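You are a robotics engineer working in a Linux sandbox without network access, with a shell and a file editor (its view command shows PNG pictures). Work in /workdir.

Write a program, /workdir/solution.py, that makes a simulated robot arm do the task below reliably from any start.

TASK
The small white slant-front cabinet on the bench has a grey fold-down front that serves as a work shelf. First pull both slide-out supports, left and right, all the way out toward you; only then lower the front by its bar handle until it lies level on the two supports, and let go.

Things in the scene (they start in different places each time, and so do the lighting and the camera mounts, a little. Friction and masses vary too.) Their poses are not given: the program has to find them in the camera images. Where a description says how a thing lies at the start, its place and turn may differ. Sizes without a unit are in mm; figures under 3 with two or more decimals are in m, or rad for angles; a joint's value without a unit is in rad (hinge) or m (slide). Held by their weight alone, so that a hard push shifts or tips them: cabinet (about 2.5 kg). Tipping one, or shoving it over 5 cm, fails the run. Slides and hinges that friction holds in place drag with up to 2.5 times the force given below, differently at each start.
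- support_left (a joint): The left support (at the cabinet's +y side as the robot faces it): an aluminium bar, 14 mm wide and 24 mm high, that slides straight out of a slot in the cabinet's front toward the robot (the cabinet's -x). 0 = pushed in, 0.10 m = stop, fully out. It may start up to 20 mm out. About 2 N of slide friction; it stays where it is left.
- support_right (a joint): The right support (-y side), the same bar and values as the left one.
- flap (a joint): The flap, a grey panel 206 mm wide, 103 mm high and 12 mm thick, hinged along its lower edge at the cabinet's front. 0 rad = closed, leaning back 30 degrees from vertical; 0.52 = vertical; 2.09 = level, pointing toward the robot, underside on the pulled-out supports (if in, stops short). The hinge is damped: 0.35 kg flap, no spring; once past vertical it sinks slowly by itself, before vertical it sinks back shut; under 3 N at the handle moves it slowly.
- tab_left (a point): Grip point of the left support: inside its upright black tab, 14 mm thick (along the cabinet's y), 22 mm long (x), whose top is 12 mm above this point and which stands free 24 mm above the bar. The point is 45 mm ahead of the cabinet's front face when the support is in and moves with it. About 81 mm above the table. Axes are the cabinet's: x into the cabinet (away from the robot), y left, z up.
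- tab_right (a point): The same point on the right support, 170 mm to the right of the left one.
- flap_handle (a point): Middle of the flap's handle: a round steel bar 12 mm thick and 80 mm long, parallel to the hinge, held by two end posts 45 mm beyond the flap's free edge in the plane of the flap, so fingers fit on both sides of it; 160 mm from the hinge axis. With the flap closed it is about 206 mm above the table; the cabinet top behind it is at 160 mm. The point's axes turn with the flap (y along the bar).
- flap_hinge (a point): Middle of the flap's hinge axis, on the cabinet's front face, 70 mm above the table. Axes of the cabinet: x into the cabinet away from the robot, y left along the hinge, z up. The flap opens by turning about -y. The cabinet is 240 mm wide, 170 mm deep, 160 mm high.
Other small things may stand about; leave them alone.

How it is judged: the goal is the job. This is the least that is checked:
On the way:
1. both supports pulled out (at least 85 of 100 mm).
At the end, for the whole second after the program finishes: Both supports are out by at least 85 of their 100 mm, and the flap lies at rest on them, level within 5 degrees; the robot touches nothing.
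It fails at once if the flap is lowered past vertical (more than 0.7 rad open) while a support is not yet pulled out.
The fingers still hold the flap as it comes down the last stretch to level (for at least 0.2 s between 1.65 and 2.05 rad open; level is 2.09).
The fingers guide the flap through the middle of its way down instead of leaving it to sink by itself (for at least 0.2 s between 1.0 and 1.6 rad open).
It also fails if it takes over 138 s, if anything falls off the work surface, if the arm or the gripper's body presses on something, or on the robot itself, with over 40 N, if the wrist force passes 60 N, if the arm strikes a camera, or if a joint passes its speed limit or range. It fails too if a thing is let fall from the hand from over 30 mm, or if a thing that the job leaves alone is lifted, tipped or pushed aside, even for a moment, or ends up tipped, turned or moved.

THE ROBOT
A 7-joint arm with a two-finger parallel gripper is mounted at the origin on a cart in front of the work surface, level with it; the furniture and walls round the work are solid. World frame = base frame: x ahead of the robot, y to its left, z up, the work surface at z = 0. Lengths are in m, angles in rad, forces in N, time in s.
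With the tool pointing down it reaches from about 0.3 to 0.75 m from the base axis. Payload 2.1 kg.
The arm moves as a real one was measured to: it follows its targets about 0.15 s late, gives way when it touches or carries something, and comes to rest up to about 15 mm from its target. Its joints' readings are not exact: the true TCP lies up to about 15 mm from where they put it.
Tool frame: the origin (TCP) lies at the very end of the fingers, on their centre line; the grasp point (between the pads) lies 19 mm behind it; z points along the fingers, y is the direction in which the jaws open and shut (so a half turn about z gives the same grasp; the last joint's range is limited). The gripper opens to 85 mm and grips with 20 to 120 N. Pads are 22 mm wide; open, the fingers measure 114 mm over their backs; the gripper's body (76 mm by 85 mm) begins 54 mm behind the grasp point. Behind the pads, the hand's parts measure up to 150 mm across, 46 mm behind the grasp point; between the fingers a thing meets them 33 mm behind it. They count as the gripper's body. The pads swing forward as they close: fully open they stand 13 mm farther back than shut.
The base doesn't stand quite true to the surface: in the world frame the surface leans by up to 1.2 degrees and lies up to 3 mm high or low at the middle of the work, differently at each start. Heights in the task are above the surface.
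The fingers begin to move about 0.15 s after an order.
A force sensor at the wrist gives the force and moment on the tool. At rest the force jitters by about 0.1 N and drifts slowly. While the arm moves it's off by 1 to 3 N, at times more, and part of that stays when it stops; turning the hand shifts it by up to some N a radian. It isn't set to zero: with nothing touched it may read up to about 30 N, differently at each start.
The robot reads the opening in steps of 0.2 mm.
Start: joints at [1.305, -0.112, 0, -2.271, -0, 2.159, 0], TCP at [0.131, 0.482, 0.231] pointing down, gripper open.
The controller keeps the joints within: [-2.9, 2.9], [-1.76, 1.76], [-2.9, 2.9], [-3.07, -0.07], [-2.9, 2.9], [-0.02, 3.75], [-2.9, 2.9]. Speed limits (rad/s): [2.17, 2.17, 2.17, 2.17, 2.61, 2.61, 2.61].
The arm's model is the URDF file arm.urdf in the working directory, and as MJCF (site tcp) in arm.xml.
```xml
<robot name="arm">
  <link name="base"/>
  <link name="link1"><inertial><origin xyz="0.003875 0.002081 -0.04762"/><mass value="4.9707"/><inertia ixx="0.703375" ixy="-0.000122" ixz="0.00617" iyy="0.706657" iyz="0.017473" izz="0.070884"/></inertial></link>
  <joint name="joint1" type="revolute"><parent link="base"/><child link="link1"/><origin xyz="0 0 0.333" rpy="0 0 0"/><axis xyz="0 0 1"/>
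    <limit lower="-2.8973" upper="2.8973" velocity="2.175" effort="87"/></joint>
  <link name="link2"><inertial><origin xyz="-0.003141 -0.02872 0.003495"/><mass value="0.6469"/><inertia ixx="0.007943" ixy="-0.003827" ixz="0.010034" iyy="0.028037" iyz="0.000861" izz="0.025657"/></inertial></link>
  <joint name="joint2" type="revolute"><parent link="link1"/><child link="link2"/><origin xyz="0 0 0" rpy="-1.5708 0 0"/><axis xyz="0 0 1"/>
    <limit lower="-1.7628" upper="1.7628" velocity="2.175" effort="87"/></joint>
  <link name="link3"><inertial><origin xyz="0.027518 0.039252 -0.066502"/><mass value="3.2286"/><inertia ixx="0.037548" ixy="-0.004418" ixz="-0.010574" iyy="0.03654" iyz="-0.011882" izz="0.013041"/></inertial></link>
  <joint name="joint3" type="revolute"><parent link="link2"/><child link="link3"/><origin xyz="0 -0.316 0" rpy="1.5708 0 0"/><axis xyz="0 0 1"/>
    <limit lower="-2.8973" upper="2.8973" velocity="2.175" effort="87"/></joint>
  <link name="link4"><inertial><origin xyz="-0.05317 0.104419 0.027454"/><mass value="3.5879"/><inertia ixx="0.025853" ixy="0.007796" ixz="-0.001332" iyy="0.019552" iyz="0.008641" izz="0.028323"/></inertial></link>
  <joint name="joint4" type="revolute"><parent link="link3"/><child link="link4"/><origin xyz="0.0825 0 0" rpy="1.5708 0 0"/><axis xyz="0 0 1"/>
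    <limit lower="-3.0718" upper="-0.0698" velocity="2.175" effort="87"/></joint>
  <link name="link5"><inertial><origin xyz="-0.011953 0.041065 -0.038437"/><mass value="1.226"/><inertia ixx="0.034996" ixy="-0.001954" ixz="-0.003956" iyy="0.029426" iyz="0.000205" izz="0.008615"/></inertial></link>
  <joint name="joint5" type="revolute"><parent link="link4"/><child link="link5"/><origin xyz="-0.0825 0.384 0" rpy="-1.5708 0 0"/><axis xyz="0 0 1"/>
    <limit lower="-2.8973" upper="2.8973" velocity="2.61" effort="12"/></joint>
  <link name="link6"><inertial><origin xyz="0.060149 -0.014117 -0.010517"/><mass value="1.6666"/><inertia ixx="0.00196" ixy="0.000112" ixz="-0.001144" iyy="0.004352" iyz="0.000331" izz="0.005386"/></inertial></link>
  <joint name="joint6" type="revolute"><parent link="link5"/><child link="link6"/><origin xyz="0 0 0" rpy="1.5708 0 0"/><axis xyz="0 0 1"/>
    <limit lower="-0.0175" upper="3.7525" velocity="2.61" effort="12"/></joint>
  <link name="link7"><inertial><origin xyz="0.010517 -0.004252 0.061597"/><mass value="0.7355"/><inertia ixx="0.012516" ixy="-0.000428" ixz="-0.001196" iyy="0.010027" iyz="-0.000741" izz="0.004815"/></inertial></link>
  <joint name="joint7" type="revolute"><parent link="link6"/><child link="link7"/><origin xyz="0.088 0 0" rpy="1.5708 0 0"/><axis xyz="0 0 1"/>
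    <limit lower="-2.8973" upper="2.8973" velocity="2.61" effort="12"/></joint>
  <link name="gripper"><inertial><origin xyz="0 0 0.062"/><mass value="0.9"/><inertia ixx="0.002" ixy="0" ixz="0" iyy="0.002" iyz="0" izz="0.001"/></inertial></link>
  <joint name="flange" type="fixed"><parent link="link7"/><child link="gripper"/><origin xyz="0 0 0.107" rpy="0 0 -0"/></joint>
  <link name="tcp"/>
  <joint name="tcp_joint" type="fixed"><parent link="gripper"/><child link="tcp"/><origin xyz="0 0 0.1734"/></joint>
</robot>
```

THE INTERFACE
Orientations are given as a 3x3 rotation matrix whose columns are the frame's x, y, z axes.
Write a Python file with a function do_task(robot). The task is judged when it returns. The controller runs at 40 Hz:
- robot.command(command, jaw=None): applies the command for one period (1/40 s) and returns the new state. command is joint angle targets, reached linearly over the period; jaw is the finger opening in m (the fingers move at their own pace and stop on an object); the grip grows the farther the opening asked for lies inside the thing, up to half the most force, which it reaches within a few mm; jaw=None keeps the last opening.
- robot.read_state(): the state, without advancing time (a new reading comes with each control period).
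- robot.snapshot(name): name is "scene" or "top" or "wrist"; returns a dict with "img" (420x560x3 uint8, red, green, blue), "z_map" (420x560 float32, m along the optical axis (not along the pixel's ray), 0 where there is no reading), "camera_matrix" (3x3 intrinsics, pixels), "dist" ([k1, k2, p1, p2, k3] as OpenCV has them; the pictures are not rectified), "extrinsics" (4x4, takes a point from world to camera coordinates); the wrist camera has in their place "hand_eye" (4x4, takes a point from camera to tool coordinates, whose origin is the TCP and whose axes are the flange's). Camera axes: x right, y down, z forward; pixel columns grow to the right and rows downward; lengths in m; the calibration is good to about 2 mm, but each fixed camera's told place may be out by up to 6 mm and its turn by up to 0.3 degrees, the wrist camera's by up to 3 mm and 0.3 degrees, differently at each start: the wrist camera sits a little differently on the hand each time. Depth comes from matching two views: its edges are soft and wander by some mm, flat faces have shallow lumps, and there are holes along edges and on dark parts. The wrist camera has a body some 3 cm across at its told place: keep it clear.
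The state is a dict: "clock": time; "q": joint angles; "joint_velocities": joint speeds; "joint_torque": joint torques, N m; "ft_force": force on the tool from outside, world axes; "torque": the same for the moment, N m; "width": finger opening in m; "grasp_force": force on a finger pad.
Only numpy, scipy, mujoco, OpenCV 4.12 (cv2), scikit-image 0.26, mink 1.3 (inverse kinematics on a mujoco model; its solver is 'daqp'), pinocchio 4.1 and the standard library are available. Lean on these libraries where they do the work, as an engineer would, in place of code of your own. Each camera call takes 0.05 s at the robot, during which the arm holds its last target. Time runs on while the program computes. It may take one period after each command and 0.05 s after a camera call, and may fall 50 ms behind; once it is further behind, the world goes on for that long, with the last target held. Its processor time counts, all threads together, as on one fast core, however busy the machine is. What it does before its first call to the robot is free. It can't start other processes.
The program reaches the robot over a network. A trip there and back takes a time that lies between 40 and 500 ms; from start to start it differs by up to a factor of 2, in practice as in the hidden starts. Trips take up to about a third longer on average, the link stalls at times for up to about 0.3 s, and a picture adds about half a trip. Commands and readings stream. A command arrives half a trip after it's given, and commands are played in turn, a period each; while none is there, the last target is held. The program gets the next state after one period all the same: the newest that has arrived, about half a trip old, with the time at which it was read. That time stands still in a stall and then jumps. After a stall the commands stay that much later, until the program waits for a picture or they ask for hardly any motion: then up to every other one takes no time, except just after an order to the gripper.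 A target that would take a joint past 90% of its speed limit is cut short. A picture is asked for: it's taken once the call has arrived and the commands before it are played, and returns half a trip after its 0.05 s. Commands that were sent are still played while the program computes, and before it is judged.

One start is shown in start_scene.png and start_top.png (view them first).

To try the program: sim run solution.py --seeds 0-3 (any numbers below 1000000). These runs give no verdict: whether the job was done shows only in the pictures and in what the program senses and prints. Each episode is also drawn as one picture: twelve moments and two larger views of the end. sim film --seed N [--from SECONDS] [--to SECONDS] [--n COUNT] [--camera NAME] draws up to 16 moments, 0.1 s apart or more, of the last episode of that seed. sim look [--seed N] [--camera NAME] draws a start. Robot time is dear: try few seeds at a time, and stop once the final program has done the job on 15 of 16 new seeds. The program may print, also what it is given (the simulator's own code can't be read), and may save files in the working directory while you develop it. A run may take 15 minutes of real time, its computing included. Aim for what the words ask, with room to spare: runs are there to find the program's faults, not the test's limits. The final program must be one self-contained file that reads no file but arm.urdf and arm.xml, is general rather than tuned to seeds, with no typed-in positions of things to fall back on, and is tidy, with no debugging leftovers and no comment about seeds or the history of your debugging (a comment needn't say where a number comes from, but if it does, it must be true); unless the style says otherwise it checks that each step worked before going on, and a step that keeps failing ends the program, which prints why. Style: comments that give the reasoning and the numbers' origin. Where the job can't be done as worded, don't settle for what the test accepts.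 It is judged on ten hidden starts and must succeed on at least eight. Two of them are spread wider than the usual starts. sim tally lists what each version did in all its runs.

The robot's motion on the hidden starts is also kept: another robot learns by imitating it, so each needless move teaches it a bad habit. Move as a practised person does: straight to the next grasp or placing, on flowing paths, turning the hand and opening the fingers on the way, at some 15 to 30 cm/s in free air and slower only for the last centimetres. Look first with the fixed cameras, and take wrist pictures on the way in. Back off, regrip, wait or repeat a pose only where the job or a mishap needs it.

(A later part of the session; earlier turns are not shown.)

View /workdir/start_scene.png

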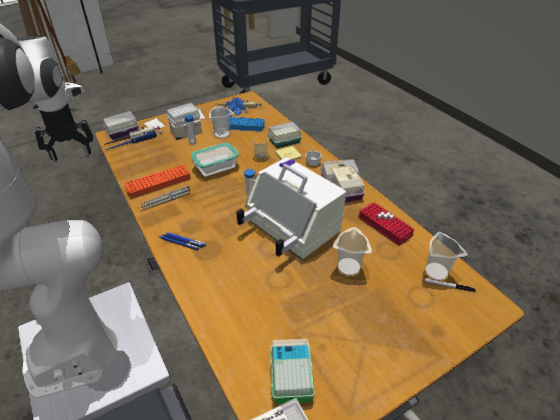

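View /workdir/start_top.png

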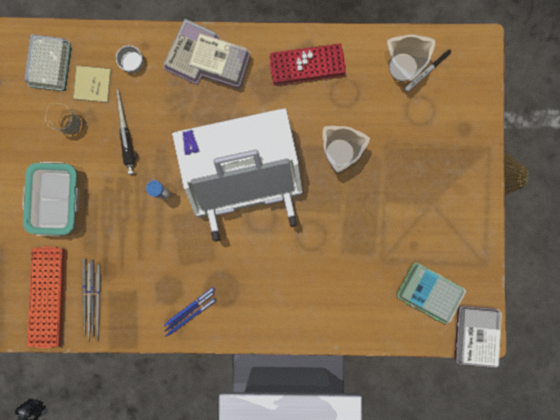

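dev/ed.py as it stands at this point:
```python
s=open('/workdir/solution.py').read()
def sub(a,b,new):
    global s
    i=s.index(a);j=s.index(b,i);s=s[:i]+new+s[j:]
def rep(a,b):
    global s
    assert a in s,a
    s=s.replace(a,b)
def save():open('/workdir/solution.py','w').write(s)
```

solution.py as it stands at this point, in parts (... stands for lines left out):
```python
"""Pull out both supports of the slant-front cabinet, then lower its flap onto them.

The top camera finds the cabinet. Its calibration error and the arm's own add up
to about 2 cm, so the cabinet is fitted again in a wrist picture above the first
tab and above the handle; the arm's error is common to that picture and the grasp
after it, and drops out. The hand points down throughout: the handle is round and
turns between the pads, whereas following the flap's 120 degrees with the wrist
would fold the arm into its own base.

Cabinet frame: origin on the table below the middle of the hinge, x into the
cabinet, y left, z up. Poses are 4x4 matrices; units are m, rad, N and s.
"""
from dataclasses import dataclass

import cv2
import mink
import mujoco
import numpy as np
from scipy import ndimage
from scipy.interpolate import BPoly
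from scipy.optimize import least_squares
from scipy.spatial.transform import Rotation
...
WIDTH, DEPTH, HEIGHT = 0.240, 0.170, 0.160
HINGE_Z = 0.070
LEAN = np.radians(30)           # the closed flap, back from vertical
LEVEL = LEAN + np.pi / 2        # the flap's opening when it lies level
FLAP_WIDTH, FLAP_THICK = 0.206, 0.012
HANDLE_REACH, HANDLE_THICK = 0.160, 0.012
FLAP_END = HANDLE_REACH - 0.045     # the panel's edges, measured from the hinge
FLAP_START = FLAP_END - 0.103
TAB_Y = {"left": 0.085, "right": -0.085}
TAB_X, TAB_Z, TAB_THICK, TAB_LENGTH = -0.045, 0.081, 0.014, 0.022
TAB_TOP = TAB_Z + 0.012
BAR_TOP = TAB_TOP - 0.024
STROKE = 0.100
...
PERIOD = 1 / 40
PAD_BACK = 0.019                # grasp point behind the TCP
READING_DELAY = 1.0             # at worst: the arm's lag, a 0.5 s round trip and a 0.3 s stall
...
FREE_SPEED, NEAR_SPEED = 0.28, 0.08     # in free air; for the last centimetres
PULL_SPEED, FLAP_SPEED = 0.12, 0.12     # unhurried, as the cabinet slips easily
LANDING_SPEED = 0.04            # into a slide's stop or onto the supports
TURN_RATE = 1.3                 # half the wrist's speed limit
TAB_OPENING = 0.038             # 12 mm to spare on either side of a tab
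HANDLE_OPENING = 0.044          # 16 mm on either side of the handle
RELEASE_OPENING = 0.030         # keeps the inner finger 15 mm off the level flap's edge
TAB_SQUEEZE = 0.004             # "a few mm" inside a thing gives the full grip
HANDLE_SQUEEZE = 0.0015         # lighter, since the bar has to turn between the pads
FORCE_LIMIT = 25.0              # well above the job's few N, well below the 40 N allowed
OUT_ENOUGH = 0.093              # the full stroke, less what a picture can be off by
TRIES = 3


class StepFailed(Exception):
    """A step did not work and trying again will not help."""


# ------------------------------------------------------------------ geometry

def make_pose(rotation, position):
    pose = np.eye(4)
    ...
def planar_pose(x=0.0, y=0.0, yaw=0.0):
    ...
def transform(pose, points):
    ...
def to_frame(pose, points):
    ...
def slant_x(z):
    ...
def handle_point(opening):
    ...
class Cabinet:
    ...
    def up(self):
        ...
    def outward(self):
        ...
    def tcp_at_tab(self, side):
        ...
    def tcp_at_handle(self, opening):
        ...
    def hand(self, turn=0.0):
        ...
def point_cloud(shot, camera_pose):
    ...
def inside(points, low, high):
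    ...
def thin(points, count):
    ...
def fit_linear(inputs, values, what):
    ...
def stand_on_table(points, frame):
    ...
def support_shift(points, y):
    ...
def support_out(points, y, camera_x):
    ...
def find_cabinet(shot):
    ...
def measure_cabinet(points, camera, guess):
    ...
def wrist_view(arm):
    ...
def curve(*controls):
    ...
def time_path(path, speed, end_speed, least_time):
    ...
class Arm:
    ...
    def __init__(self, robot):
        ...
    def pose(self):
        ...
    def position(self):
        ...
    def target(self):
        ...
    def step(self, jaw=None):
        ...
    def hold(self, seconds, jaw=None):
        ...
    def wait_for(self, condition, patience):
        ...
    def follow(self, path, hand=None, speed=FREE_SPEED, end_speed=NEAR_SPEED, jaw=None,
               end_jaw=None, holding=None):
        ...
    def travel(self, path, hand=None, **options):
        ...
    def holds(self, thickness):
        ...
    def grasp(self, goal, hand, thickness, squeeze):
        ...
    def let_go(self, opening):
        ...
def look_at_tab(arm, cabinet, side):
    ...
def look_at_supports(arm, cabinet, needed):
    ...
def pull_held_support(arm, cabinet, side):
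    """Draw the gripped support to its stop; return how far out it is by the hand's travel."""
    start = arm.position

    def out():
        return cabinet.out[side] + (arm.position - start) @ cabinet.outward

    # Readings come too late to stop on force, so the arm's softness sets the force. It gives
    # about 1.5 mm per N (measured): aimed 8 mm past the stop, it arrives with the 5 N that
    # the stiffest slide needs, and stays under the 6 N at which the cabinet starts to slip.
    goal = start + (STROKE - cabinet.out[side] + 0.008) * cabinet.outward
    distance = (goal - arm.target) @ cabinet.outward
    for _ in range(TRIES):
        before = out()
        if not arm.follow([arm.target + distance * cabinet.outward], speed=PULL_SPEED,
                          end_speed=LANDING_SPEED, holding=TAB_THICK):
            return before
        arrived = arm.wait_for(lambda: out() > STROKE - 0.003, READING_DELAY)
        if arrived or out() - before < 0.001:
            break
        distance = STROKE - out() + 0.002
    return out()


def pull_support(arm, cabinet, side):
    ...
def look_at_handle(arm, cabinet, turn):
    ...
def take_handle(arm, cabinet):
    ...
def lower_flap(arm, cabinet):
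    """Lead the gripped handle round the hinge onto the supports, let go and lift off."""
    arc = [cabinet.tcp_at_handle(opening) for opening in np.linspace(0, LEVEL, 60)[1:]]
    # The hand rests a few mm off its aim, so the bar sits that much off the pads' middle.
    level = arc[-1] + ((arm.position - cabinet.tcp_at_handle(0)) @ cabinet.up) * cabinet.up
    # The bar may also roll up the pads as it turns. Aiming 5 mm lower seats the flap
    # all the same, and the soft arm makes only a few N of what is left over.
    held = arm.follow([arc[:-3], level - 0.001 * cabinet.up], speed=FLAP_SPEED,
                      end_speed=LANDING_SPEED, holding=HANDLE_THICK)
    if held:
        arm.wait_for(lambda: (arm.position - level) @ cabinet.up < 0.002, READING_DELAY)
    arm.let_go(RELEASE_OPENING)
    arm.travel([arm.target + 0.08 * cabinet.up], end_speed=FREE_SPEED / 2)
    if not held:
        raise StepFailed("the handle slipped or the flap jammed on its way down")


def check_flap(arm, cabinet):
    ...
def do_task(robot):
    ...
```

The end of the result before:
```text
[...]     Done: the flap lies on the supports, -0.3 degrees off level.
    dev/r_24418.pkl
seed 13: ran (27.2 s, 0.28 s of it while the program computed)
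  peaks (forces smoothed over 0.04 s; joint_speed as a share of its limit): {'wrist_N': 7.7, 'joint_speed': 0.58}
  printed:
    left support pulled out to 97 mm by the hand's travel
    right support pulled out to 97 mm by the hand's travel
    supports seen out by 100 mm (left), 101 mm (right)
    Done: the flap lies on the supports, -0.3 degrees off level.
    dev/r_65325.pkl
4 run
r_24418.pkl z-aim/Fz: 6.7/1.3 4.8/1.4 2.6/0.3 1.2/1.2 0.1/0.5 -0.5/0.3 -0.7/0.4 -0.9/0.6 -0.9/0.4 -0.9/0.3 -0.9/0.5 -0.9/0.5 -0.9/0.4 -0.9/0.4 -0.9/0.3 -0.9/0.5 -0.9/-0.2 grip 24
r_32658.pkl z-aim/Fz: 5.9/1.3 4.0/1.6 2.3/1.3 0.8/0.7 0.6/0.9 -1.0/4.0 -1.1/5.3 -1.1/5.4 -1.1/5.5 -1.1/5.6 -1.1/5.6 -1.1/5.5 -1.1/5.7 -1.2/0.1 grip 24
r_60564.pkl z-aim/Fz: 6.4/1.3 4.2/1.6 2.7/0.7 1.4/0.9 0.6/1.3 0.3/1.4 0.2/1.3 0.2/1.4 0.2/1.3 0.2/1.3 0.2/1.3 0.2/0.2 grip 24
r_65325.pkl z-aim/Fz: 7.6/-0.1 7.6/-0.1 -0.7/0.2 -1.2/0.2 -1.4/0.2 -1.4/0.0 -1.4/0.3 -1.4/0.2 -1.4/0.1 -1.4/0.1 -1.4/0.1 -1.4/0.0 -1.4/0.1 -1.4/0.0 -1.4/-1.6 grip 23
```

```bash
cd /workdir; cat > dev/edit.py <<'E'
from ed import *
sub("    # The bar may also roll","    held = arm.follow",'''    # The bar also creeps up the pads as it turns, hence 2 mm lower. No more: 5 mm was measured
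    # to press with 11 N, and about 12 N this far out would lift the 2.5 kg cabinet's back.
''')
rep("level - 0.001 *","level - 0.002 *")
rep('''    distance = (goal - arm.target) @ cabinet.outward
''','''    # Bearing down a little on the way adds to the cabinet's hold on the table.
    stroke = ((goal - arm.target) @ cabinet.outward) * cabinet.outward - 0.0015 * cabinet.up
''')
rep('''[arm.target + distance * cabinet.outward], speed=PULL_SPEED,
                          end_speed=LANDING_SPEED, holding''','''[arm.target + stroke], speed=PULL_SPEED, end_speed=LANDING_SPEED,
                          holding''')
rep("distance = STROKE - out() + 0.002","stroke = (STROKE - out() + 0.001) * cabinet.outward")
sub("The top camera finds","Cabinet frame:",'''The top camera finds the cabinet. Its calibration error and the arm's own add up
to about 2 cm and change by some mm from place to place, so the cabinet is measured
again from the wrist just above each grasp: the arm's error is common to picture
and grasp, and drops out. The hand points down throughout. The handle is round and
turns between the pads, whereas following the flap's 120 degrees with the wrist
would fold the arm into its own base.

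''')
rep('"""A step did not work and trying again will not help."""','"""A step did not work; the message says why."""')
save()
E
python dev/edit.py; cat solution.py
cat solution.py - > faults.py <<'E'

_g=Arm.grasp;_n=[0]
def g(self,goal,hand,t,s):
    _n[0]+=1
    if _n[0]==1: goal=goal+[0,0,.035]
    if _n[0]==5: goal=goal+[0,0,.04]
    return _g(self,goal,hand,t,s)
Arm.grasp=g
_p=pull_held_support
def pull_held_support(arm,c,side):
    if _n[0]==2:c.out[side]+=.03
    return _p(arm,c,side)
E
sim run faults.py --seeds 20
```

```text
"""Pull out both supports of the slant-front cabinet, then lower its flap onto them.

The top camera finds the cabinet. Its calibration error and the arm's own add up
to about 2 cm and change by some mm from place to place, so the cabinet is measured
again from the wrist just above each grasp: the arm's error is common to picture
and grasp, and drops out. The hand points down throughout. The handle is round and
turns between the pads, whereas following the flap's 120 degrees with the wrist
would fold the arm into its own base.

Cabinet frame: origin on the table below the middle of the hinge, x into the
cabinet, y left, z up. Poses are 4x4 matrices; units are m, rad, N and s.
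"""
from dataclasses import dataclass

import cv2
import mink
import mujoco
import numpy as np
from scipy import ndimage
from scipy.interpolate import BPoly
from scipy.optimize import least_squares
from scipy.spatial.transform import Rotation

# ---- The cabinet, from the task text unless noted.
WIDTH, DEPTH, HEIGHT = 0.240, 0.170, 0.160
HINGE_Z = 0.070
LEAN = np.radians(30)           # the closed flap, back from vertical
LEVEL = LEAN + np.pi / 2        # the flap's opening when it lies level
FLAP_WIDTH, FLAP_THICK = 0.206, 0.012
HANDLE_REACH, HANDLE_THICK = 0.160, 0.012
FLAP_END = HANDLE_REACH - 0.045     # the panel's edges, measured from the hinge
FLAP_START = FLAP_END - 0.103
TAB_Y = {"left": 0.085, "right": -0.085}
TAB_X, TAB_Z, TAB_THICK, TAB_LENGTH = -0.045, 0.081, 0.014, 0.022
TAB_TOP = TAB_Z + 0.012
BAR_TOP = TAB_TOP - 0.024
STROKE = 0.100

# ---- The robot, from the task text.
PERIOD = 1 / 40
PAD_BACK = 0.019                # grasp point behind the TCP
READING_DELAY = 1.0             # at worst: the arm's lag, a 0.5 s round trip and a 0.3 s stall

# ---- Choices.
FREE_SPEED, NEAR_SPEED = 0.28, 0.08     # in free air; for the last centimetres
PULL_SPEED, FLAP_SPEED = 0.12, 0.12     # unhurried, as the cabinet slips easily
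LANDING_SPEED = 0.04            # into a slide's stop or onto the supports
TURN_RATE = 1.3                 # half the wrist's speed limit
TAB_OPENING = 0.038             # 12 mm to spare on either side of a tab
HANDLE_OPENING = 0.044          # 16 mm on either side of the handle
RELEASE_OPENING = 0.030         # keeps the inner finger 15 mm off the level flap's edge
TAB_SQUEEZE = 0.004             # "a few mm" inside a thing gives the full grip
HANDLE_SQUEEZE = 0.0015         # lighter, since the bar has to turn between the pads
FORCE_LIMIT = 25.0              # well above the job's few N, well below the 40 N allowed
OUT_ENOUGH = 0.093              # the full stroke, less what a picture can be off by
TRIES = 3


class StepFailed(Exception):
    """A step did not work; the message says why."""


# ------------------------------------------------------------------ geometry

def make_pose(rotation, position):
    pose = np.eye(4)
    pose[:3, :3], pose[:3, 3] = rotation, position
    return pose


def planar_pose(x=0.0, y=0.0, yaw=0.0):
    return make_pose(Rotation.from_euler("z", yaw).as_matrix(), [x, y, 0])


def transform(pose, points):
    return np.asarray(points) @ pose[:3, :3].T + pose[:3, 3]


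def to_frame(pose, points):
    return (points - pose[:3, 3]) @ pose[:3, :3]


def slant_x(z):
    """How far behind the hinge the closed flap's face is at height z."""
    return (z - HINGE_Z) * np.tan(LEAN)


def handle_point(opening):
    # The hinge lies in the flap's outer face and the handle in its mid-plane;
    # this reproduces the 206 mm that the task gives for the closed flap.
    swing = Rotation.from_euler("y", LEAN - opening)
    return swing.apply([FLAP_THICK / 2, 0, HANDLE_REACH]) + [0, 0, HINGE_Z]


@dataclass
class Cabinet:
    pose: np.ndarray    # cabinet frame to world
    out: dict           # side -> how far that support is out; nan if its tab was not seen

    @property
    def up(self):
        return self.pose[:3, 2]

    @property
    def outward(self):
        return -self.pose[:3, 0]

    def tcp_at_tab(self, side):
        # The pads cover the tab's free part and no more, staying above things that lie nearby.
        return transform(self.pose, [TAB_X - self.out[side], TAB_Y[side], BAR_TOP + 0.003])

    def tcp_at_handle(self, opening):
        return transform(self.pose, handle_point(opening) - [0, 0, PAD_BACK])

    def hand(self, turn=0.0):
        """Hand pointing down. Unturned, the jaws close along the hinge and the
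        wrist camera is on the robot's side, looking at the cabinet's front."""
        return self.pose[:3, :3] @ Rotation.from_euler("ZX", [turn, np.pi]).as_matrix()


# ---------------------------------------------------------------- perception

def point_cloud(shot, camera_pose):
    """The picture's depth as points, without the soft edges that smear things
    into their background."""
    depth = shot["z_map"]
    window = np.ones((3, 3), np.uint8)
    spread = cv2.dilate(depth, window) - cv2.erode(np.where(depth > 0, depth, np.inf), window)
    # Twelve pixel widths of depth across the window is a face seen nearly edge-on.
    rows, cols = np.nonzero((depth > 0) & (spread < 12 * depth / shot["camera_matrix"][0, 0]))
    pixels = np.c_[cols, rows].astype(np.float32)[:, None]
    rays = cv2.undistortPoints(pixels, shot["camera_matrix"], shot["dist"])[:, 0]
    z = depth[rows, cols, None]
    return transform(camera_pose, np.c_[rays * z, z])


def inside(points, low, high):
    return points[np.all((points > low) & (points < high), axis=1)]


def thin(points, count):
    """At most `count` of the points, spread evenly."""
    return points[np.linspace(0, len(points) - 1, min(count, len(points))).astype(int)]


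def fit_linear(inputs, values, what):
    """Slopes and offset of values = inputs @ slopes + offset, ignoring what lies
    more than a few mm off, such as clutter."""
    if len(values) < 100:
        raise StepFailed(f"{what} is not in the picture")
    design, values = thin(np.c_[inputs, np.ones(len(values))], 1500), thin(values, 1500)
    fit = np.r_[np.zeros(design.shape[1] - 1), np.median(values)]
    for tolerance in (0.005, 0.0015):
        fit = least_squares(lambda c: design @ c - values, fit, jac=lambda c: design.copy(),
                            loss="cauchy", f_scale=tolerance).x
    if np.median(np.abs(design @ fit - values)) > 0.005:
        raise StepFailed(f"{what} does not look flat")
    return fit


def stand_on_table(points, frame):
    """The frame, shifted and tilted so that the table is its z = 0."""
    table = inside(to_frame(frame, points), [-np.inf, -np.inf, -0.04], [np.inf, np.inf, 0.04])
    slope_x, slope_y, height = fit_linear(table[:, :2], table[:, 2], "the table")
    return frame @ make_pose(Rotation.from_rotvec([slope_y, -slope_x, 0]).as_matrix(), [0, 0, height])


def support_shift(points, y):
    """How far a support lies to the left of `y`; points are in the cabinet frame."""
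    front = TAB_X - STROKE - TAB_LENGTH
    # The tab picks out the lane, as it stands above the boxes that may lie beside it.
    tab = inside(points, [front, y - 0.045, TAB_Z], [TAB_X + TAB_LENGTH, y + 0.045, TAB_TOP + 0.005])
    if len(tab) < 10:
        return np.nan
    lane = np.median(tab[:, 1])
    support = inside(points, [front, lane - TAB_THICK, BAR_TOP - 0.003],
                     [-0.015, lane + TAB_THICK, TAB_TOP + 0.005])
    # Midway between its sides: the one that faces the camera would pull a mean aside.
    return np.percentile(support[:, 1], [2, 98]).mean() - y if len(support) else np.nan


def support_out(points, y, camera_x):
    """How far the support at `y` is out; points are in the cabinet frame."""
    tab = inside(points, [TAB_X - STROKE - TAB_LENGTH, y - TAB_THICK, BAR_TOP + 0.008],
                 [TAB_X + TAB_LENGTH, y + TAB_THICK, TAB_TOP + 0.005])[:, 0]
    if len(tab) < 10:
        return np.nan
    # Measured at the tab's end that faces the camera: its far edge loses about 3 mm in depth maps.
    if camera_x < np.median(tab):
        return TAB_X - TAB_LENGTH / 2 - np.percentile(tab, 8)
    return TAB_X + TAB_LENGTH / 2 - np.percentile(tab, 92)


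def find_cabinet(shot):
    """Find the cabinet in the top picture by its shape, which lighting does not change."""
    points = point_cloud(shot, np.linalg.inv(shot["extrinsics"]))
    table = stand_on_table(points, np.eye(4))
    tall = inside(to_frame(table, points), [-np.inf, -np.inf, TAB_TOP + 0.01],
                  [np.inf, np.inf, HEIGHT + 0.012])
    if len(tall) == 0:
        raise StepFailed("nothing as tall as the cabinet is in the top picture")

    # Group the tall points into things on a 1 cm grid, and try the largest first.
    cells = ((tall - tall.min(0))[:, :2] / 0.01).astype(int)
    grid = np.zeros(cells.max(0) + 1, bool)
    grid[tuple(cells.T)] = True
    thing = ndimage.label(grid)[0][tuple(cells.T)]
    top_from = HEIGHT - 0.012       # room for the depth noise; takes in a strip of the slant
    top_depth = DEPTH - slant_x(top_from)
    for label in np.argsort(-np.bincount(thing)):
        top = tall[(thing == label) & (tall[:, 2] > top_from), :2]
        slant = tall[(thing == label) & (tall[:, 2] < top_from), :2]
        if min(len(top), len(slant)) < 200:
            continue
        centre, size, angle = cv2.minAreaRect(top.astype(np.float32))
        if not np.allclose(sorted(size), [top_depth, WIDTH], atol=0.04):
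            continue
        # x runs along the top's short side, away from the slant.
        yaw = np.radians(angle + (90 if size[0] > size[1] else 0))
        if (centre - np.median(slant, axis=0)) @ [np.cos(yaw), np.sin(yaw)] < 0:
            yaw += np.pi
        pose = table @ planar_pose(*centre, yaw) @ planar_pose(x=top_depth / 2 - DEPTH)
        # The tabs are too small to measure from up there. They start 0 to 20 mm out.
        return Cabinet(pose, dict.fromkeys(TAB_Y, 0.010))
    raise StepFailed("nothing of the cabinet's shape is in the top picture")


def measure_cabinet(points, camera, guess):
    """The closed cabinet in a wrist picture's points, given its pose to about 3 cm."""
    pose = stand_on_table(points, guess)

    # The flap, between the tabs' tops and the cabinet's top, gives distance and turn.
    flap = inside(to_frame(pose, points), [-0.03, -FLAP_WIDTH / 2, TAB_TOP + 0.007],
                  [0.09, FLAP_WIDTH / 2, HEIGHT - 0.010])
    skew, distance = fit_linear(flap[:, 1], flap[:, 0] - slant_x(flap[:, 2]), "the closed flap")
    pose = pose @ planar_pose(x=distance, yaw=-np.arctan(skew))

    # The supports give the sideways place.
    shifts = np.array([support_shift(to_frame(pose, points), y) for y in TAB_Y.values()])
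    shifts = shifts[np.isfinite(shifts)]
    if len(shifts) == 0 or np.ptp(shifts) > 0.010:
        raise StepFailed("the supports are not where the cabinet should have them")
    pose = pose @ planar_pose(y=shifts.mean())

    local, camera_x = to_frame(pose, points), to_frame(pose, camera)[0]
    return Cabinet(pose, {side: support_out(local, y, camera_x) for side, y in TAB_Y.items()})


def wrist_view(arm):
    """A wrist picture's points and the camera's place, in the world as the joints tell it."""
    arm.hold(0.2)       # the arm runs 0.15 s late, and a picture has no joint reading of its own
    shot = arm.robot.snapshot("wrist")
    arm.state = arm.robot.read_state()
    points = point_cloud(shot, shot["hand_eye"])
    # Whatever is not beyond the fingertips is the hand itself.
    points = points[points[:, 2] > 0.01]
    return transform(arm.pose, points), transform(arm.pose, shot["hand_eye"][:3, 3])


# -------------------------------------------------------------------- motion

def curve(*controls):
    """Points along the Bezier curve with these control points."""
    return BPoly(np.array(controls)[:, None], [0, 1])(np.linspace(0, 1, 40))


def time_path(path, speed, end_speed, least_time):
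    """One point per period along a polyline, and the share of its length covered at each."""
    along = np.r_[0, np.cumsum(np.linalg.norm(np.diff(path, axis=0), axis=1))]
    s = np.linspace(0, along[-1], 200)
    pace = np.interp(along[-1] - s, [0.01, 0.05], [end_speed, speed])   # ease off over the last 5 cm
    times = np.r_[0, np.cumsum(np.diff(s) / pace[1:])]
    steps = int(np.ceil(max(times[-1], least_time) / PERIOD))
    s = np.interp(np.linspace(0, times[-1], steps + 1), times, s)
    samples = np.column_stack([np.interp(s, along, axis) for axis in path.T] + [s / s[-1]])
    # A 0.35 s window rounds the corners and ramps the speed up and down.
    window = np.hanning(15)
    samples = np.pad(samples, [(6, 6), (0, 0)], mode="edge")
    samples = ndimage.convolve1d(samples, window / window.sum(), axis=0, mode="nearest")
    return samples[1:, :3], samples[1:, 3]


class Arm:
    """Streams TCP paths to the robot and keeps its newest state."""

    def __init__(self, robot):
        model = mujoco.MjModel.from_xml_path("arm.xml")
        model.jnt_range[:] += [0.08, -0.08]     # the arm rests a little off its targets
        model.jnt_range[3, 1] = -0.8            # a straighter elbow nears the singularity
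        # Position outweighs orientation, so at the edge of its reach the hand tilts instead.
        self.tcp_task = mink.FrameTask("tcp", "site", position_cost=1.0, orientation_cost=0.05)
        # The spare freedom keeps joint 3 near zero, and so the elbow up.
        self.elbow_task = mink.PostureTask(model, cost=[0, 0, 0.005, 0, 0, 0, 0])
        self.elbow_task.set_target(np.zeros(7))
        self.limits = [mink.ConfigurationLimit(model),
                       mink.VelocityLimit(model, {f"joint{i}": 1.8 for i in range(1, 8)})]
        self.commanded, self.measured = mink.Configuration(model), mink.Configuration(model)
        self.robot = robot
        self.state = robot.read_state()
        self.commanded.update(self.state["q"])

    @property
    def pose(self):
        """The TCP's pose according to the newest joint reading."""
        self.measured.update(self.state["q"])
        return self.measured.get_transform_frame_to_world("tcp", "site").as_matrix()

    @property
    def position(self):
        return self.pose[:3, 3]

    @property
    def target(self):
        """Where the TCP was last told to be."""
        return self.commanded.get_transform_frame_to_world("tcp", "site").translation()

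    def step(self, jaw=None):
        self.state = self.robot.command(self.commanded.q, jaw)

    def hold(self, seconds, jaw=None):
        for _ in range(round(seconds / PERIOD)):
            self.step(jaw)

    def wait_for(self, condition, patience):
        """Hold until the readings meet a condition; False if they don't in `patience` seconds."""
        for _ in range(round(patience / PERIOD)):
            if condition():
                return True
            self.step()
        return condition()

    def follow(self, path, hand=None, speed=FREE_SPEED, end_speed=NEAR_SPEED, jaw=None,
               end_jaw=None, holding=None):
        """Move from the present target through `path`, turning to `hand` on the way.

        `jaw` is ordered at once. `end_jaw` is ordered 0.2 s before the end: the fingers'
        delay and travel then bring them to the thing just after the hand has arrived.
        `holding` is the thickness of the thing in the fingers. The move stops and returns
        False if that thing is lost or if the hand meets something hard."""
        start = self.commanded.get_transform_frame_to_world("tcp", "site").rotation()
        turn = np.zeros(3) if hand is None else mink.SO3.from_matrix(hand).minus(start)
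        points, shares = time_path(np.vstack([self.target, *path]), speed, end_speed,
                                   np.linalg.norm(turn) / TURN_RATE)
        force_before = self.state["ft_force"]       # the sensor is not zeroed
        for index, (point, share) in enumerate(zip(points, shares)):
            self.tcp_task.set_target(
                mink.SE3.from_rotation_and_translation(start.plus(share * turn), point))
            for _ in range(2):
                velocity = mink.solve_ik(self.commanded, [self.tcp_task, self.elbow_task],
                                         PERIOD / 2, "daqp", damping=1e-6, limits=self.limits)
                self.commanded.integrate_inplace(velocity, PERIOD / 2)
            self.step(end_jaw if (len(points) - index) * PERIOD <= 0.2 else jaw)
            if np.linalg.norm(self.state["ft_force"] - force_before) > FORCE_LIMIT:
                return False
            if holding and not self.holds(holding):
                return False
        return True

    def travel(self, path, hand=None, **options):
        """A move that should touch nothing."""
        if not self.follow(path, hand, **options):
            raise StepFailed("the hand met something on its way")

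    def holds(self, thickness):
        return self.state["grasp_force"] > 2 and abs(self.state["width"] - thickness) < 0.004

    def grasp(self, goal, hand, thickness, squeeze):
        """Come down on a thing, the last 3 cm straight along the fingers, and grip it."""
        back = -hand[:, 2]
        path = [curve(self.target, goal + 0.055 * back, goal + 0.03 * back), goal]
        return (self.follow(path, hand, end_jaw=thickness - squeeze)
                and self.wait_for(lambda: self.holds(thickness), 2 * READING_DELAY))

    def let_go(self, opening):
        # Commands play in order and the fingers start 0.15 s after theirs, so they are
        # free when the next move begins, however slow the link.
        self.hold(0.15, opening)


# ------------------------------------------------------------------- the job

def look_at_tab(arm, cabinet, side):
    """Swing over to 45 mm above a tab, clear of it even with the top camera's error, and look."""
    goal = cabinet.tcp_at_tab(side) + 0.066 * cabinet.up
    if arm.target[2] < goal[2]:     # at a tab: rise off it before moving sideways
        clear = arm.target + 0.02 * cabinet.up
        path = curve(clear, [*clear[:2], goal[2] + 0.01], goal)
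    else:                           # stay high over whatever stands in between
        path = curve(arm.target, [*goal[:2], arm.target[2]], goal)
    arm.travel([path], cabinet.hand(), jaw=TAB_OPENING)
    return look_at_supports(arm, cabinet, [side])


def look_at_supports(arm, cabinet, needed):
    """Measure the cabinet and the `needed` tabs. Any other, if hidden, keeps its last place."""
    for _ in range(TRIES):
        try:
            seen = measure_cabinet(*wrist_view(arm), cabinet.pose)
        except StepFailed as reason:
            print(f"wrist picture rejected: {reason}")
            continue
        found = {side: out for side, out in seen.out.items() if np.isfinite(out)}
        if all(side in found for side in needed):
            return Cabinet(seen.pose, {**cabinet.out, **found})
        print("wrist picture rejected: a tab is not in it")
    raise StepFailed(f"no usable wrist picture in {TRIES} tries")


def pull_held_support(arm, cabinet, side):
    """Draw the gripped support to its stop; return how far out it is by the hand's travel."""
    start = arm.position

    def out():
        return cabinet.out[side] + (arm.position - start) @ cabinet.outward

    # Readings come too late to stop on force, so the arm's softness sets the force. It gives
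    # about 1.5 mm per N (measured): aimed 8 mm past the stop, it arrives with the 5 N that
    # the stiffest slide needs, and stays under the 6 N at which the cabinet starts to slip.
    goal = start + (STROKE - cabinet.out[side] + 0.008) * cabinet.outward
    # Bearing down a little on the way adds to the cabinet's hold on the table.
    stroke = ((goal - arm.target) @ cabinet.outward) * cabinet.outward - 0.0015 * cabinet.up
    for _ in range(TRIES):
        before = out()
        if not arm.follow([arm.target + stroke], speed=PULL_SPEED, end_speed=LANDING_SPEED,
                          holding=TAB_THICK):
            return before
        arrived = arm.wait_for(lambda: out() > STROKE - 0.003, READING_DELAY)
        if arrived or out() - before < 0.001:
            break
        stroke = (STROKE - out() + 0.001) * cabinet.outward
    return out()


def pull_support(arm, cabinet, side):
    """Pull one support all the way out and let go of it."""
    for _ in range(TRIES):
        cabinet = look_at_tab(arm, cabinet, side)
        out = 0.0
        if arm.grasp(cabinet.tcp_at_tab(side), cabinet.hand(), TAB_THICK, TAB_SQUEEZE):
            out = cabinet.out[side] = pull_held_support(arm, cabinet, side)
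        arm.let_go(TAB_OPENING)
        if out > OUT_ENOUGH:
            print(f"{side} support pulled out to {out * 1000:.0f} mm by the hand's travel")
            return cabinet
        print(f"{side} support missed or not fully out")
    raise StepFailed(f"the {side} support would not come out in {TRIES} tries")


def look_at_handle(arm, cabinet, turn):
    """Rise in front of the flap to 5 cm over the handle, turning the jaws across it, and
    look. Stopping 1 cm short keeps the pulled-out tabs within the picture."""
    goal = cabinet.tcp_at_handle(0) + 0.075 * cabinet.up + 0.01 * cabinet.outward
    clear = arm.target + 0.04 * cabinet.up
    arm.travel([curve(clear, [*clear[:2], goal[2]], goal)], cabinet.hand(turn), jaw=HANDLE_OPENING)
    return look_at_supports(arm, cabinet, TAB_Y)


def take_handle(arm, cabinet):
    """Grip the closed flap's handle, once a picture has shown both supports out."""
    # Either quarter turn does. The usual one adds to joint 7, whose range ends at 2.9.
    turn = -np.pi / 2 if arm.commanded.q[6] < 0.5 else np.pi / 2
    for _ in range(TRIES):
        cabinet = look_at_handle(arm, cabinet, turn)
        print("supports seen out by",
              ", ".join(f"{out * 1000:.0f} mm ({side})" for side, out in cabinet.out.items()))
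        short = [side for side, out in cabinet.out.items() if out < OUT_ENOUGH]
        for side in short:
            cabinet = pull_support(arm, cabinet, side)
        if short:
            continue
        if arm.grasp(cabinet.tcp_at_handle(0), cabinet.hand(turn), HANDLE_THICK, HANDLE_SQUEEZE):
            return cabinet
        print("handle missed")
        arm.let_go(HANDLE_OPENING)
    raise StepFailed(f"no grip on the handle with both supports out in {TRIES} tries")


def lower_flap(arm, cabinet):
    """Lead the gripped handle round the hinge onto the supports, let go and lift off."""
    arc = [cabinet.tcp_at_handle(opening) for opening in np.linspace(0, LEVEL, 60)[1:]]
    # The hand rests a few mm off its aim, so the bar sits that much off the pads' middle.
    level = arc[-1] + ((arm.position - cabinet.tcp_at_handle(0)) @ cabinet.up) * cabinet.up
    # The bar also creeps up the pads as it turns, hence 2 mm lower. No more: 5 mm was measured
    # to press with 11 N, and about 12 N this far out would lift the 2.5 kg cabinet's back.
    held = arm.follow([arc[:-3], level - 0.002 * cabinet.up], speed=FLAP_SPEED,
                      end_speed=LANDING_SPEED, holding=HANDLE_THICK)
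    if held:
        arm.wait_for(lambda: (arm.position - level) @ cabinet.up < 0.002, READING_DELAY)
    arm.let_go(RELEASE_OPENING)
    arm.travel([arm.target + 0.08 * cabinet.up], end_speed=FREE_SPEED / 2)
    if not held:
        raise StepFailed("the handle slipped or the flap jammed on its way down")


def check_flap(arm, cabinet):
    """Measure the lowered flap's slope against the table, from where the hand has ended."""
    points, _ = wrist_view(arm)
    panel = inside(to_frame(stand_on_table(points, cabinet.pose), points),
                   [0.02 - FLAP_END, 0.02 - FLAP_WIDTH / 2, HINGE_Z - 0.02],
                   [-0.01 - FLAP_START, FLAP_WIDTH / 2 - 0.02, HEIGHT])
    slope = np.degrees(np.arctan(-fit_linear(panel[:, :2], panel[:, 2], "the lowered flap")[0]))
    if abs(slope) > 3:
        raise StepFailed(f"the flap lies {slope:.1f} degrees off level")
    print(f"Done: the flap lies on the supports, {slope:.1f} degrees off level.")


def do_task(robot):
    arm = Arm(robot)
    try:
        cabinet = find_cabinet(robot.snapshot("top"))
        sides = sorted(TAB_Y, key=lambda side: np.linalg.norm(cabinet.tcp_at_tab(side) - arm.target))
        for side in sides:
            cabinet = pull_support(arm, cabinet, side)
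        cabinet = take_handle(arm, cabinet)
        lower_flap(arm, cabinet)
        check_flap(arm, cabinet)
    except StepFailed as reason:
        print(f"Stopped: {reason}.")
seed 20: ran (39.94 s, 0.55 s of it while the program computed)
  peaks (forces smoothed over 0.04 s; joint_speed as a share of its limit): {'wrist_N': 8.24, 'joint_speed': 0.56}
  printed:
    left support missed or not fully out
    left support pulled out to 97 mm by the hand's travel
    right support pulled out to 98 mm by the hand's travel
    supports seen out by 66 mm (left), 98 mm (right)
    left support pulled out to 97 mm by the hand's travel
    supports seen out by 98 mm (left), 99 mm (right)
    handle missed
    supports seen out by 98 mm (left), 99 mm (right)
    Done: the flap lies on the supports, -0.3 degrees off level.
seed 20 drawn, picture: /workdir/pics/film_23_20.png
1 run
```

```bash
cd /workdir; cat > dev/edit.py <<'E'
from ed import *
rep(" from the task text unless noted."," from the task text.")
rep('''# the sensor is not zeroed
''','''# the sensor is not zeroed
        last_held = self.state["clock"]
''')
rep('''            if holding and not self.holds(holding):
                return False
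''','''            if holding is None or self.holds(holding):
                last_held = self.state["clock"]
            elif self.state["clock"] - last_held > 0.15:    # longer than a bounce of the pads
                return False
''')
rep('''def look_at_tab(''','''def look_from_top(robot):
    """Find the cabinet before moving; the arm starts out of the top camera's way."""
    for _ in range(TRIES):
        try:
            return find_cabinet(robot.snapshot("top"))
        except StepFailed as reason:
            print(f"top picture rejected: {reason}")
    raise StepFailed(f"the cabinet was not found in {TRIES} tries")


def look_at_tab(''')
rep('cabinet = find_cabinet(robot.snapshot("top"))','cabinet = look_from_top(robot)')
rep("gives the full grip","gives a firm 60 N")
save()
E
python dev/edit.py; rm -f faults.py logged.py cap.py hover.py; sim run solution.py --seeds 100-107
```

```text
seed 100: ran (23.67 s, 0.19 s of it while the program computed)
  peaks (forces smoothed over 0.04 s; joint_speed as a share of its limit): {'wrist_N': 7.89, 'joint_speed': 0.55}
  printed:
    left support pulled out to 97 mm by the hand's travel
    right support pulled out to 97 mm by the hand's travel
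    supports seen out by 100 mm (left), 101 mm (right)
    Done: the flap lies on the supports, -0.2 degrees off level.
seed 101: ran (25.1 s, 0.17 s of it while the program computed)
  peaks (forces smoothed over 0.04 s; joint_speed as a share of its limit): {'wrist_N': 9.55, 'joint_speed': 0.59}
  printed:
    left support pulled out to 98 mm by the hand's travel
    right support pulled out to 97 mm by the hand's travel
    supports seen out by 99 mm (left), 100 mm (right)
    Done: the flap lies on the supports, -0.2 degrees off level.
seed 102: ran (25.3 s, 0.19 s of it while the program computed)
  peaks (forces smoothed over 0.04 s; joint_speed as a share of its limit): {'wrist_N': 9.66, 'joint_speed': 0.56}
  printed:
    left support pulled out to 98 mm by the hand's travel
    right support pulled out to 99 mm by the hand's travel
    supports seen out by 100 mm (left), 100 mm (right)
    Done: the flap lies on the supports, -0.2 degrees off level.
seed 103: ran (26.72 s, 0.26 s of it while the program computed)
  peaks (forces smoothed over 0.04 s; joint_speed as a share of its limit): {'wrist_N': 7.87, 'joint_speed': 0.58}
  printed:
    left support pulled out to 97 mm by the hand's travel
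    right support pulled out to 97 mm by the hand's travel
    supports seen out by 99 mm (left), 100 mm (right)
    Done: the flap lies on the supports, -0.2 degrees off level.
seed 104: ran (25.9 s, 0.27 s of it while the program computed)
  peaks (forces smoothed over 0.04 s; joint_speed as a share of its limit): {'wrist_N': 8.58, 'joint_speed': 0.51}
  printed:
    left support pulled out to 98 mm by the hand's travel
    right support pulled out to 98 mm by the hand's travel
    supports seen out by 100 mm (left), 101 mm (right)
    Done: the flap lies on the supports, -0.2 degrees off level.
seed 105: ran (23.56 s, 0.23 s of it while the program computed)
  peaks (forces smoothed over 0.04 s; joint_speed as a share of its limit): {'wrist_N': 9.11, 'joint_speed': 0.52}
  printed:
    left support pulled out to 97 mm by the hand's travel
    right support pulled out to 97 mm by the hand's travel
    supports seen out by 99 mm (left), 101 mm (right)
    Done: the flap lies on the supports, -0.2 degrees off level.
seed 106: ran (25.48 s, 0.23 s of it while the program computed)
  peaks (forces smoothed over 0.04 s; joint_speed as a share of its limit): {'wrist_N': 7.13, 'joint_speed': 0.56}
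  printed:
    left support pulled out to 98 mm by the hand's travel
    right support pulled out to 97 mm by the hand's travel
    supports seen out by 101 mm (left), 100 mm (right)
    Done: the flap lies on the supports, -0.2 degrees off level.
seed 107: ran (25.12 s, 0.21 s of it while the program computed)
  peaks (forces smoothed over 0.04 s; joint_speed as a share of its limit): {'wrist_N': 7.64, 'joint_speed': 0.57}
  printed:
    left support pulled out to 97 mm by the hand's travel
    right support pulled out to 98 mm by the hand's travel
    supports seen out by 100 mm (left), 100 mm (right)
    Done: the flap lies on the supports, -0.2 degrees off level.
seed 100 drawn, picture: /workdir/pics/film_31_100.png
seed 101 drawn, picture: /workdir/pics/film_31_101.png
seed 102 drawn, picture: /workdir/pics/film_31_102.png
seed 103 drawn, picture: /workdir/pics/film_31_103.png
seed 104 drawn, picture: /workdir/pics/film_31_104.png
seed 105 drawn, picture: /workdir/pics/film_31_105.png
seed 106 drawn, picture: /workdir/pics/film_31_106.png
seed 107 drawn, picture: /workdir/pics/film_31_107.png
8 run
```

```bash
cd /workdir; sim run solution.py --seeds 108-115 | grep -v "hand's\|drawn"; for s in $(seq 100 115); do sim film --seed $s --n 2 --camera top; done; sim tally
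```

```text
seed 108: ran (25.38 s, 0.21 s of it while the program computed)
  peaks (forces smoothed over 0.04 s; joint_speed as a share of its limit): {'wrist_N': 8.55, 'joint_speed': 0.45}
  printed:
    supports seen out by 99 mm (left), 100 mm (right)
    Done: the flap lies on the supports, -0.3 degrees off level.
seed 109: ran (23.85 s, 0.18 s of it while the program computed)
  peaks (forces smoothed over 0.04 s; joint_speed as a share of its limit): {'wrist_N': 10.05, 'joint_speed': 0.52}
  printed:
    supports seen out by 99 mm (left), 101 mm (right)
    Done: the flap lies on the supports, -0.2 degrees off level.
seed 110: ran (25.71 s, 0.25 s of it while the program computed)
  peaks (forces smoothed over 0.04 s; joint_speed as a share of its limit): {'wrist_N': 7.87, 'joint_speed': 0.52}
  printed:
    supports seen out by 100 mm (left), 99 mm (right)
    Done: the flap lies on the supports, -0.3 degrees off level.
seed 111: ran (23.88 s, 0.21 s of it while the program computed)
  peaks (forces smoothed over 0.04 s; joint_speed as a share of its limit): {'wrist_N': 8.91, 'joint_speed': 0.61}
  printed:
    supports seen out by 100 mm (left), 97 mm (right)
    Done: the flap lies on the supports, -0.4 degrees off level.
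seed 112: ran (23.17 s, 0.17 s of it while the program computed)
  peaks (forces smoothed over 0.04 s; joint_speed as a share of its limit): {'wrist_N': 8.37, 'joint_speed': 0.5}
  printed:
    supports seen out by 99 mm (left), 101 mm (right)
    Done: the flap lies on the supports, -0.3 degrees off level.
seed 113: ran (26.47 s, 0.19 s of it while the program computed)
  peaks (forces smoothed over 0.04 s; joint_speed as a share of its limit): {'wrist_N': 8.1, 'joint_speed': 0.58}
  printed:
    supports seen out by 100 mm (left), 101 mm (right)
    Done: the flap lies on the supports, -0.2 degrees off level.
seed 114: ran (23.99 s, 0.2 s of it while the program computed)
  peaks (forces smoothed over 0.04 s; joint_speed as a share of its limit): {'wrist_N': 7.71, 'joint_speed': 0.56}
  printed:
    supports seen out by 101 mm (left), 101 mm (right)
    Done: the flap lies on the supports, -0.3 degrees off level.
seed 115: ran (25.61 s, 0.19 s of it while the program computed)
  peaks (forces smoothed over 0.04 s; joint_speed as a share of its limit): {'wrist_N': 8.23, 'joint_speed': 0.61}
  printed:
    supports seen out by 101 mm (left), 101 mm (right)
    Done: the flap lies on the supports, -0.2 degrees off level.
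8 run
picture: /workdir/pics/part_0_100.png
picture: /workdir/pics/part_1_101.png
picture: /workdir/pics/part_2_102.png
picture: /workdir/pics/part_3_103.png
picture: /workdir/pics/part_4_104.png
picture: /workdir/pics/part_5_105.png
picture: /workdir/pics/part_6_106.png
picture: /workdir/pics/part_7_107.png
picture: /workdir/pics/part_8_108.png
picture: /workdir/pics/part_9_109.png
picture: /workdir/pics/part_10_110.png
picture: /workdir/pics/part_11_111.png
picture: /workdir/pics/part_12_112.png
picture: /workdir/pics/part_13_113.png
picture: /workdir/pics/part_14_114.png
picture: /workdir/pics/part_15_115.png
version 1, cap.py: 8 runs, on seeds 0-7; peak wrist force 0 N, highest fall 0 mm, largest shift of a thing to be left alone 1 mm
version 2, hover.py: 3 runs, on seeds 0-2; peak wrist force 1 N, highest fall 0 mm, largest shift of a thing to be left alone 0 mm
version 3, logged.py: 1 runs, on seeds 1; peak wrist force 8 N, highest fall 0 mm, largest shift of a thing to be left alone 0 mm
version 4, logged.py: 3 runs, on seeds 0,2,5; peak wrist force 9 N, highest fall 0 mm, largest shift of a thing to be left alone 0 mm
version 5, logged.py: 3 runs, on seeds 0,2-3; peak wrist force 12 N, highest fall 0 mm, largest shift of a thing to be left alone 0 mm
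version 6, logged.py: 4 runs, on seeds 10-13; peak wrist force 9 N, highest fall 0 mm, largest shift of a thing to be left alone 1 mm
version 7, faults.py: 1 runs, on seeds 20; peak wrist force 8 N, highest fall 0 mm, largest shift of a thing to be left alone 0 mm
version 8, solution.py as it stands: 16 runs, on seeds 100-115; peak wrist force 10 N, highest fall 0 mm, largest shift of a thing to be left alone 1 mm
```

```bash
cd /workdir; python -c "
import cv2,numpy as np
I=[cv2.imread(f'pics/part_{i}_{100+i}.png') for i in range(16)];print(I[0].shape)
o=[]
for m in I:
    h=m.shape[0];w=h*4//3;a,b=m[:,:w],m[:,w:2*w];c=slice(w//5,w*9//10)
    o.append(np.hstack([b[:,c],cv2.absdiff(a,b)[:,c]]))
M=np.vstack([np.hstack(o[i:i+4]) for i in range(0,16,4)]);cv2.imwrite('dev/A.png',cv2.resize(M,None,fx=2000/M.shape[1],fy=2000/M.shape[1],interpolation=cv2.INTER_AREA))"
```

View /workdir/dev/A.png

```text
(450, 1200, 3)
```

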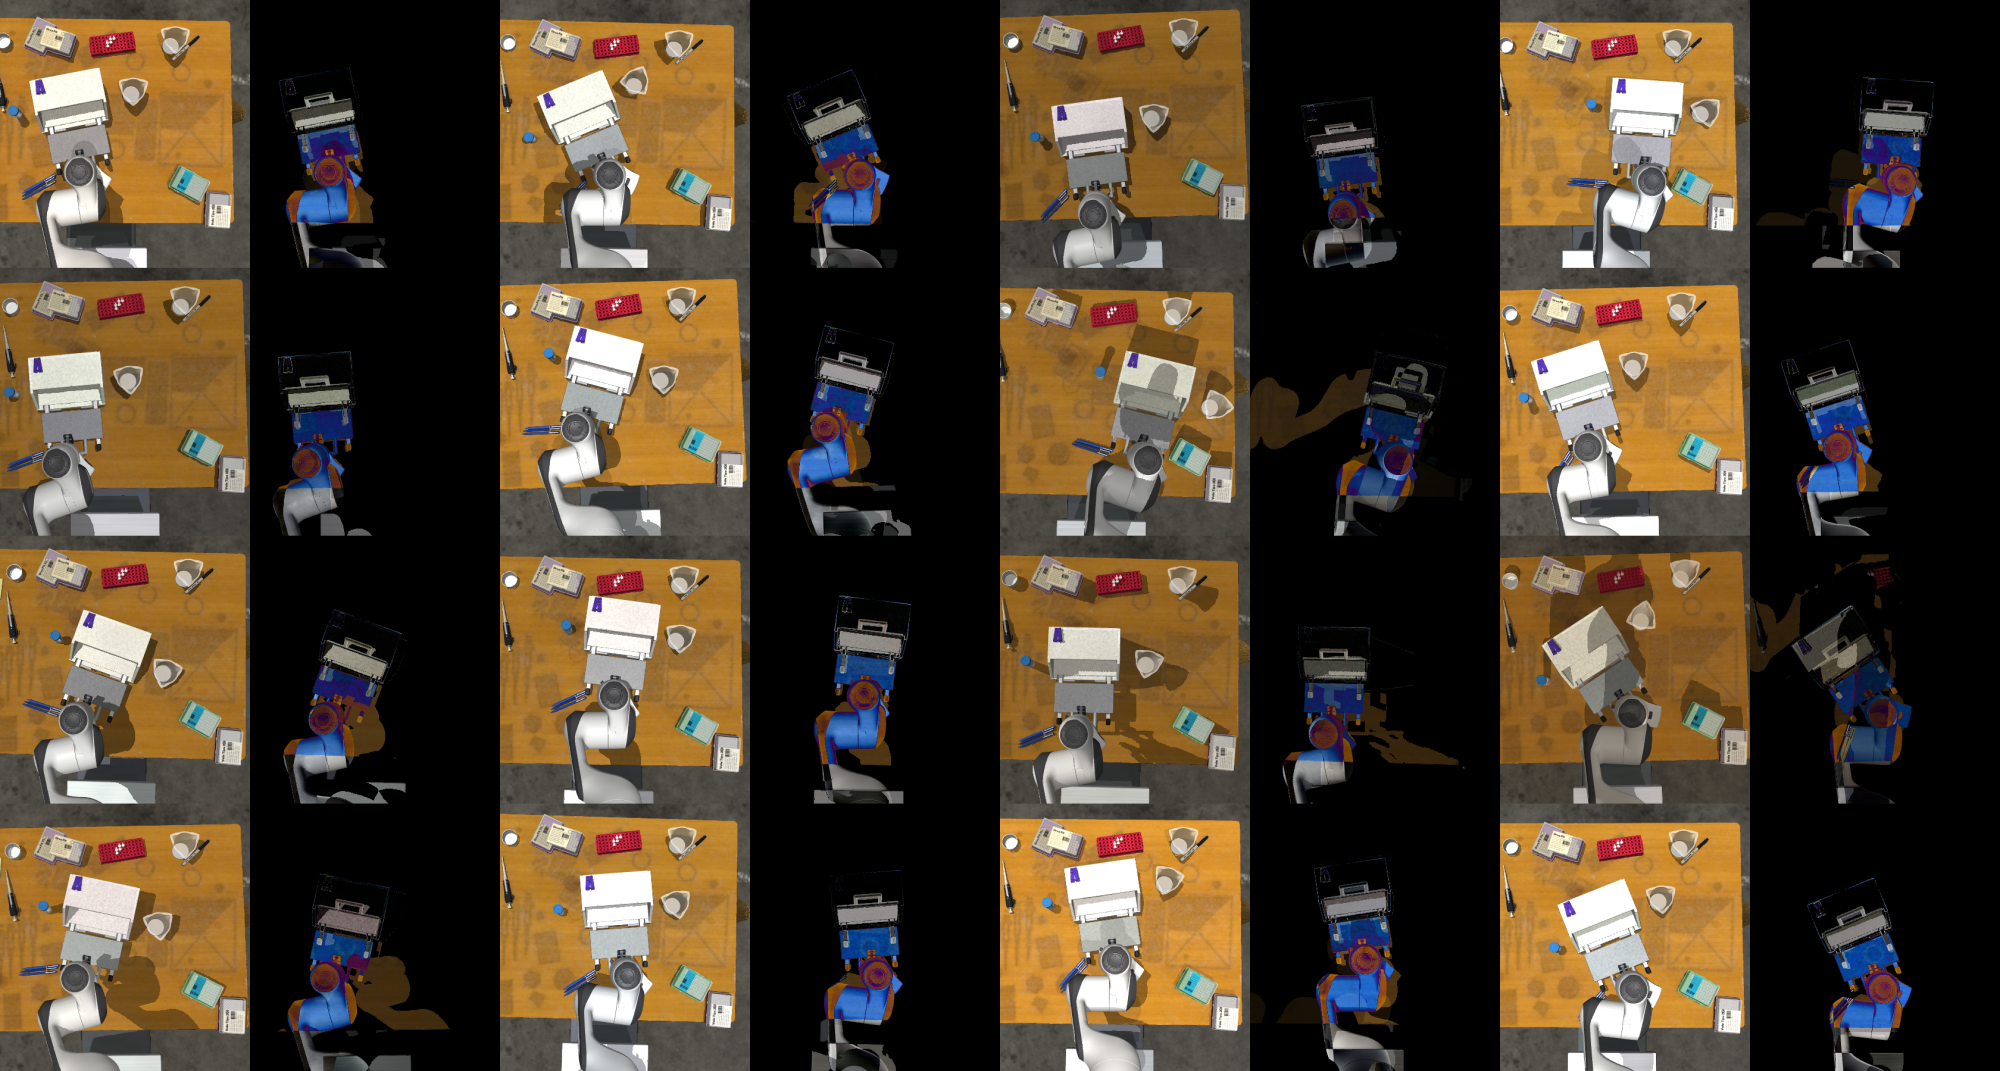

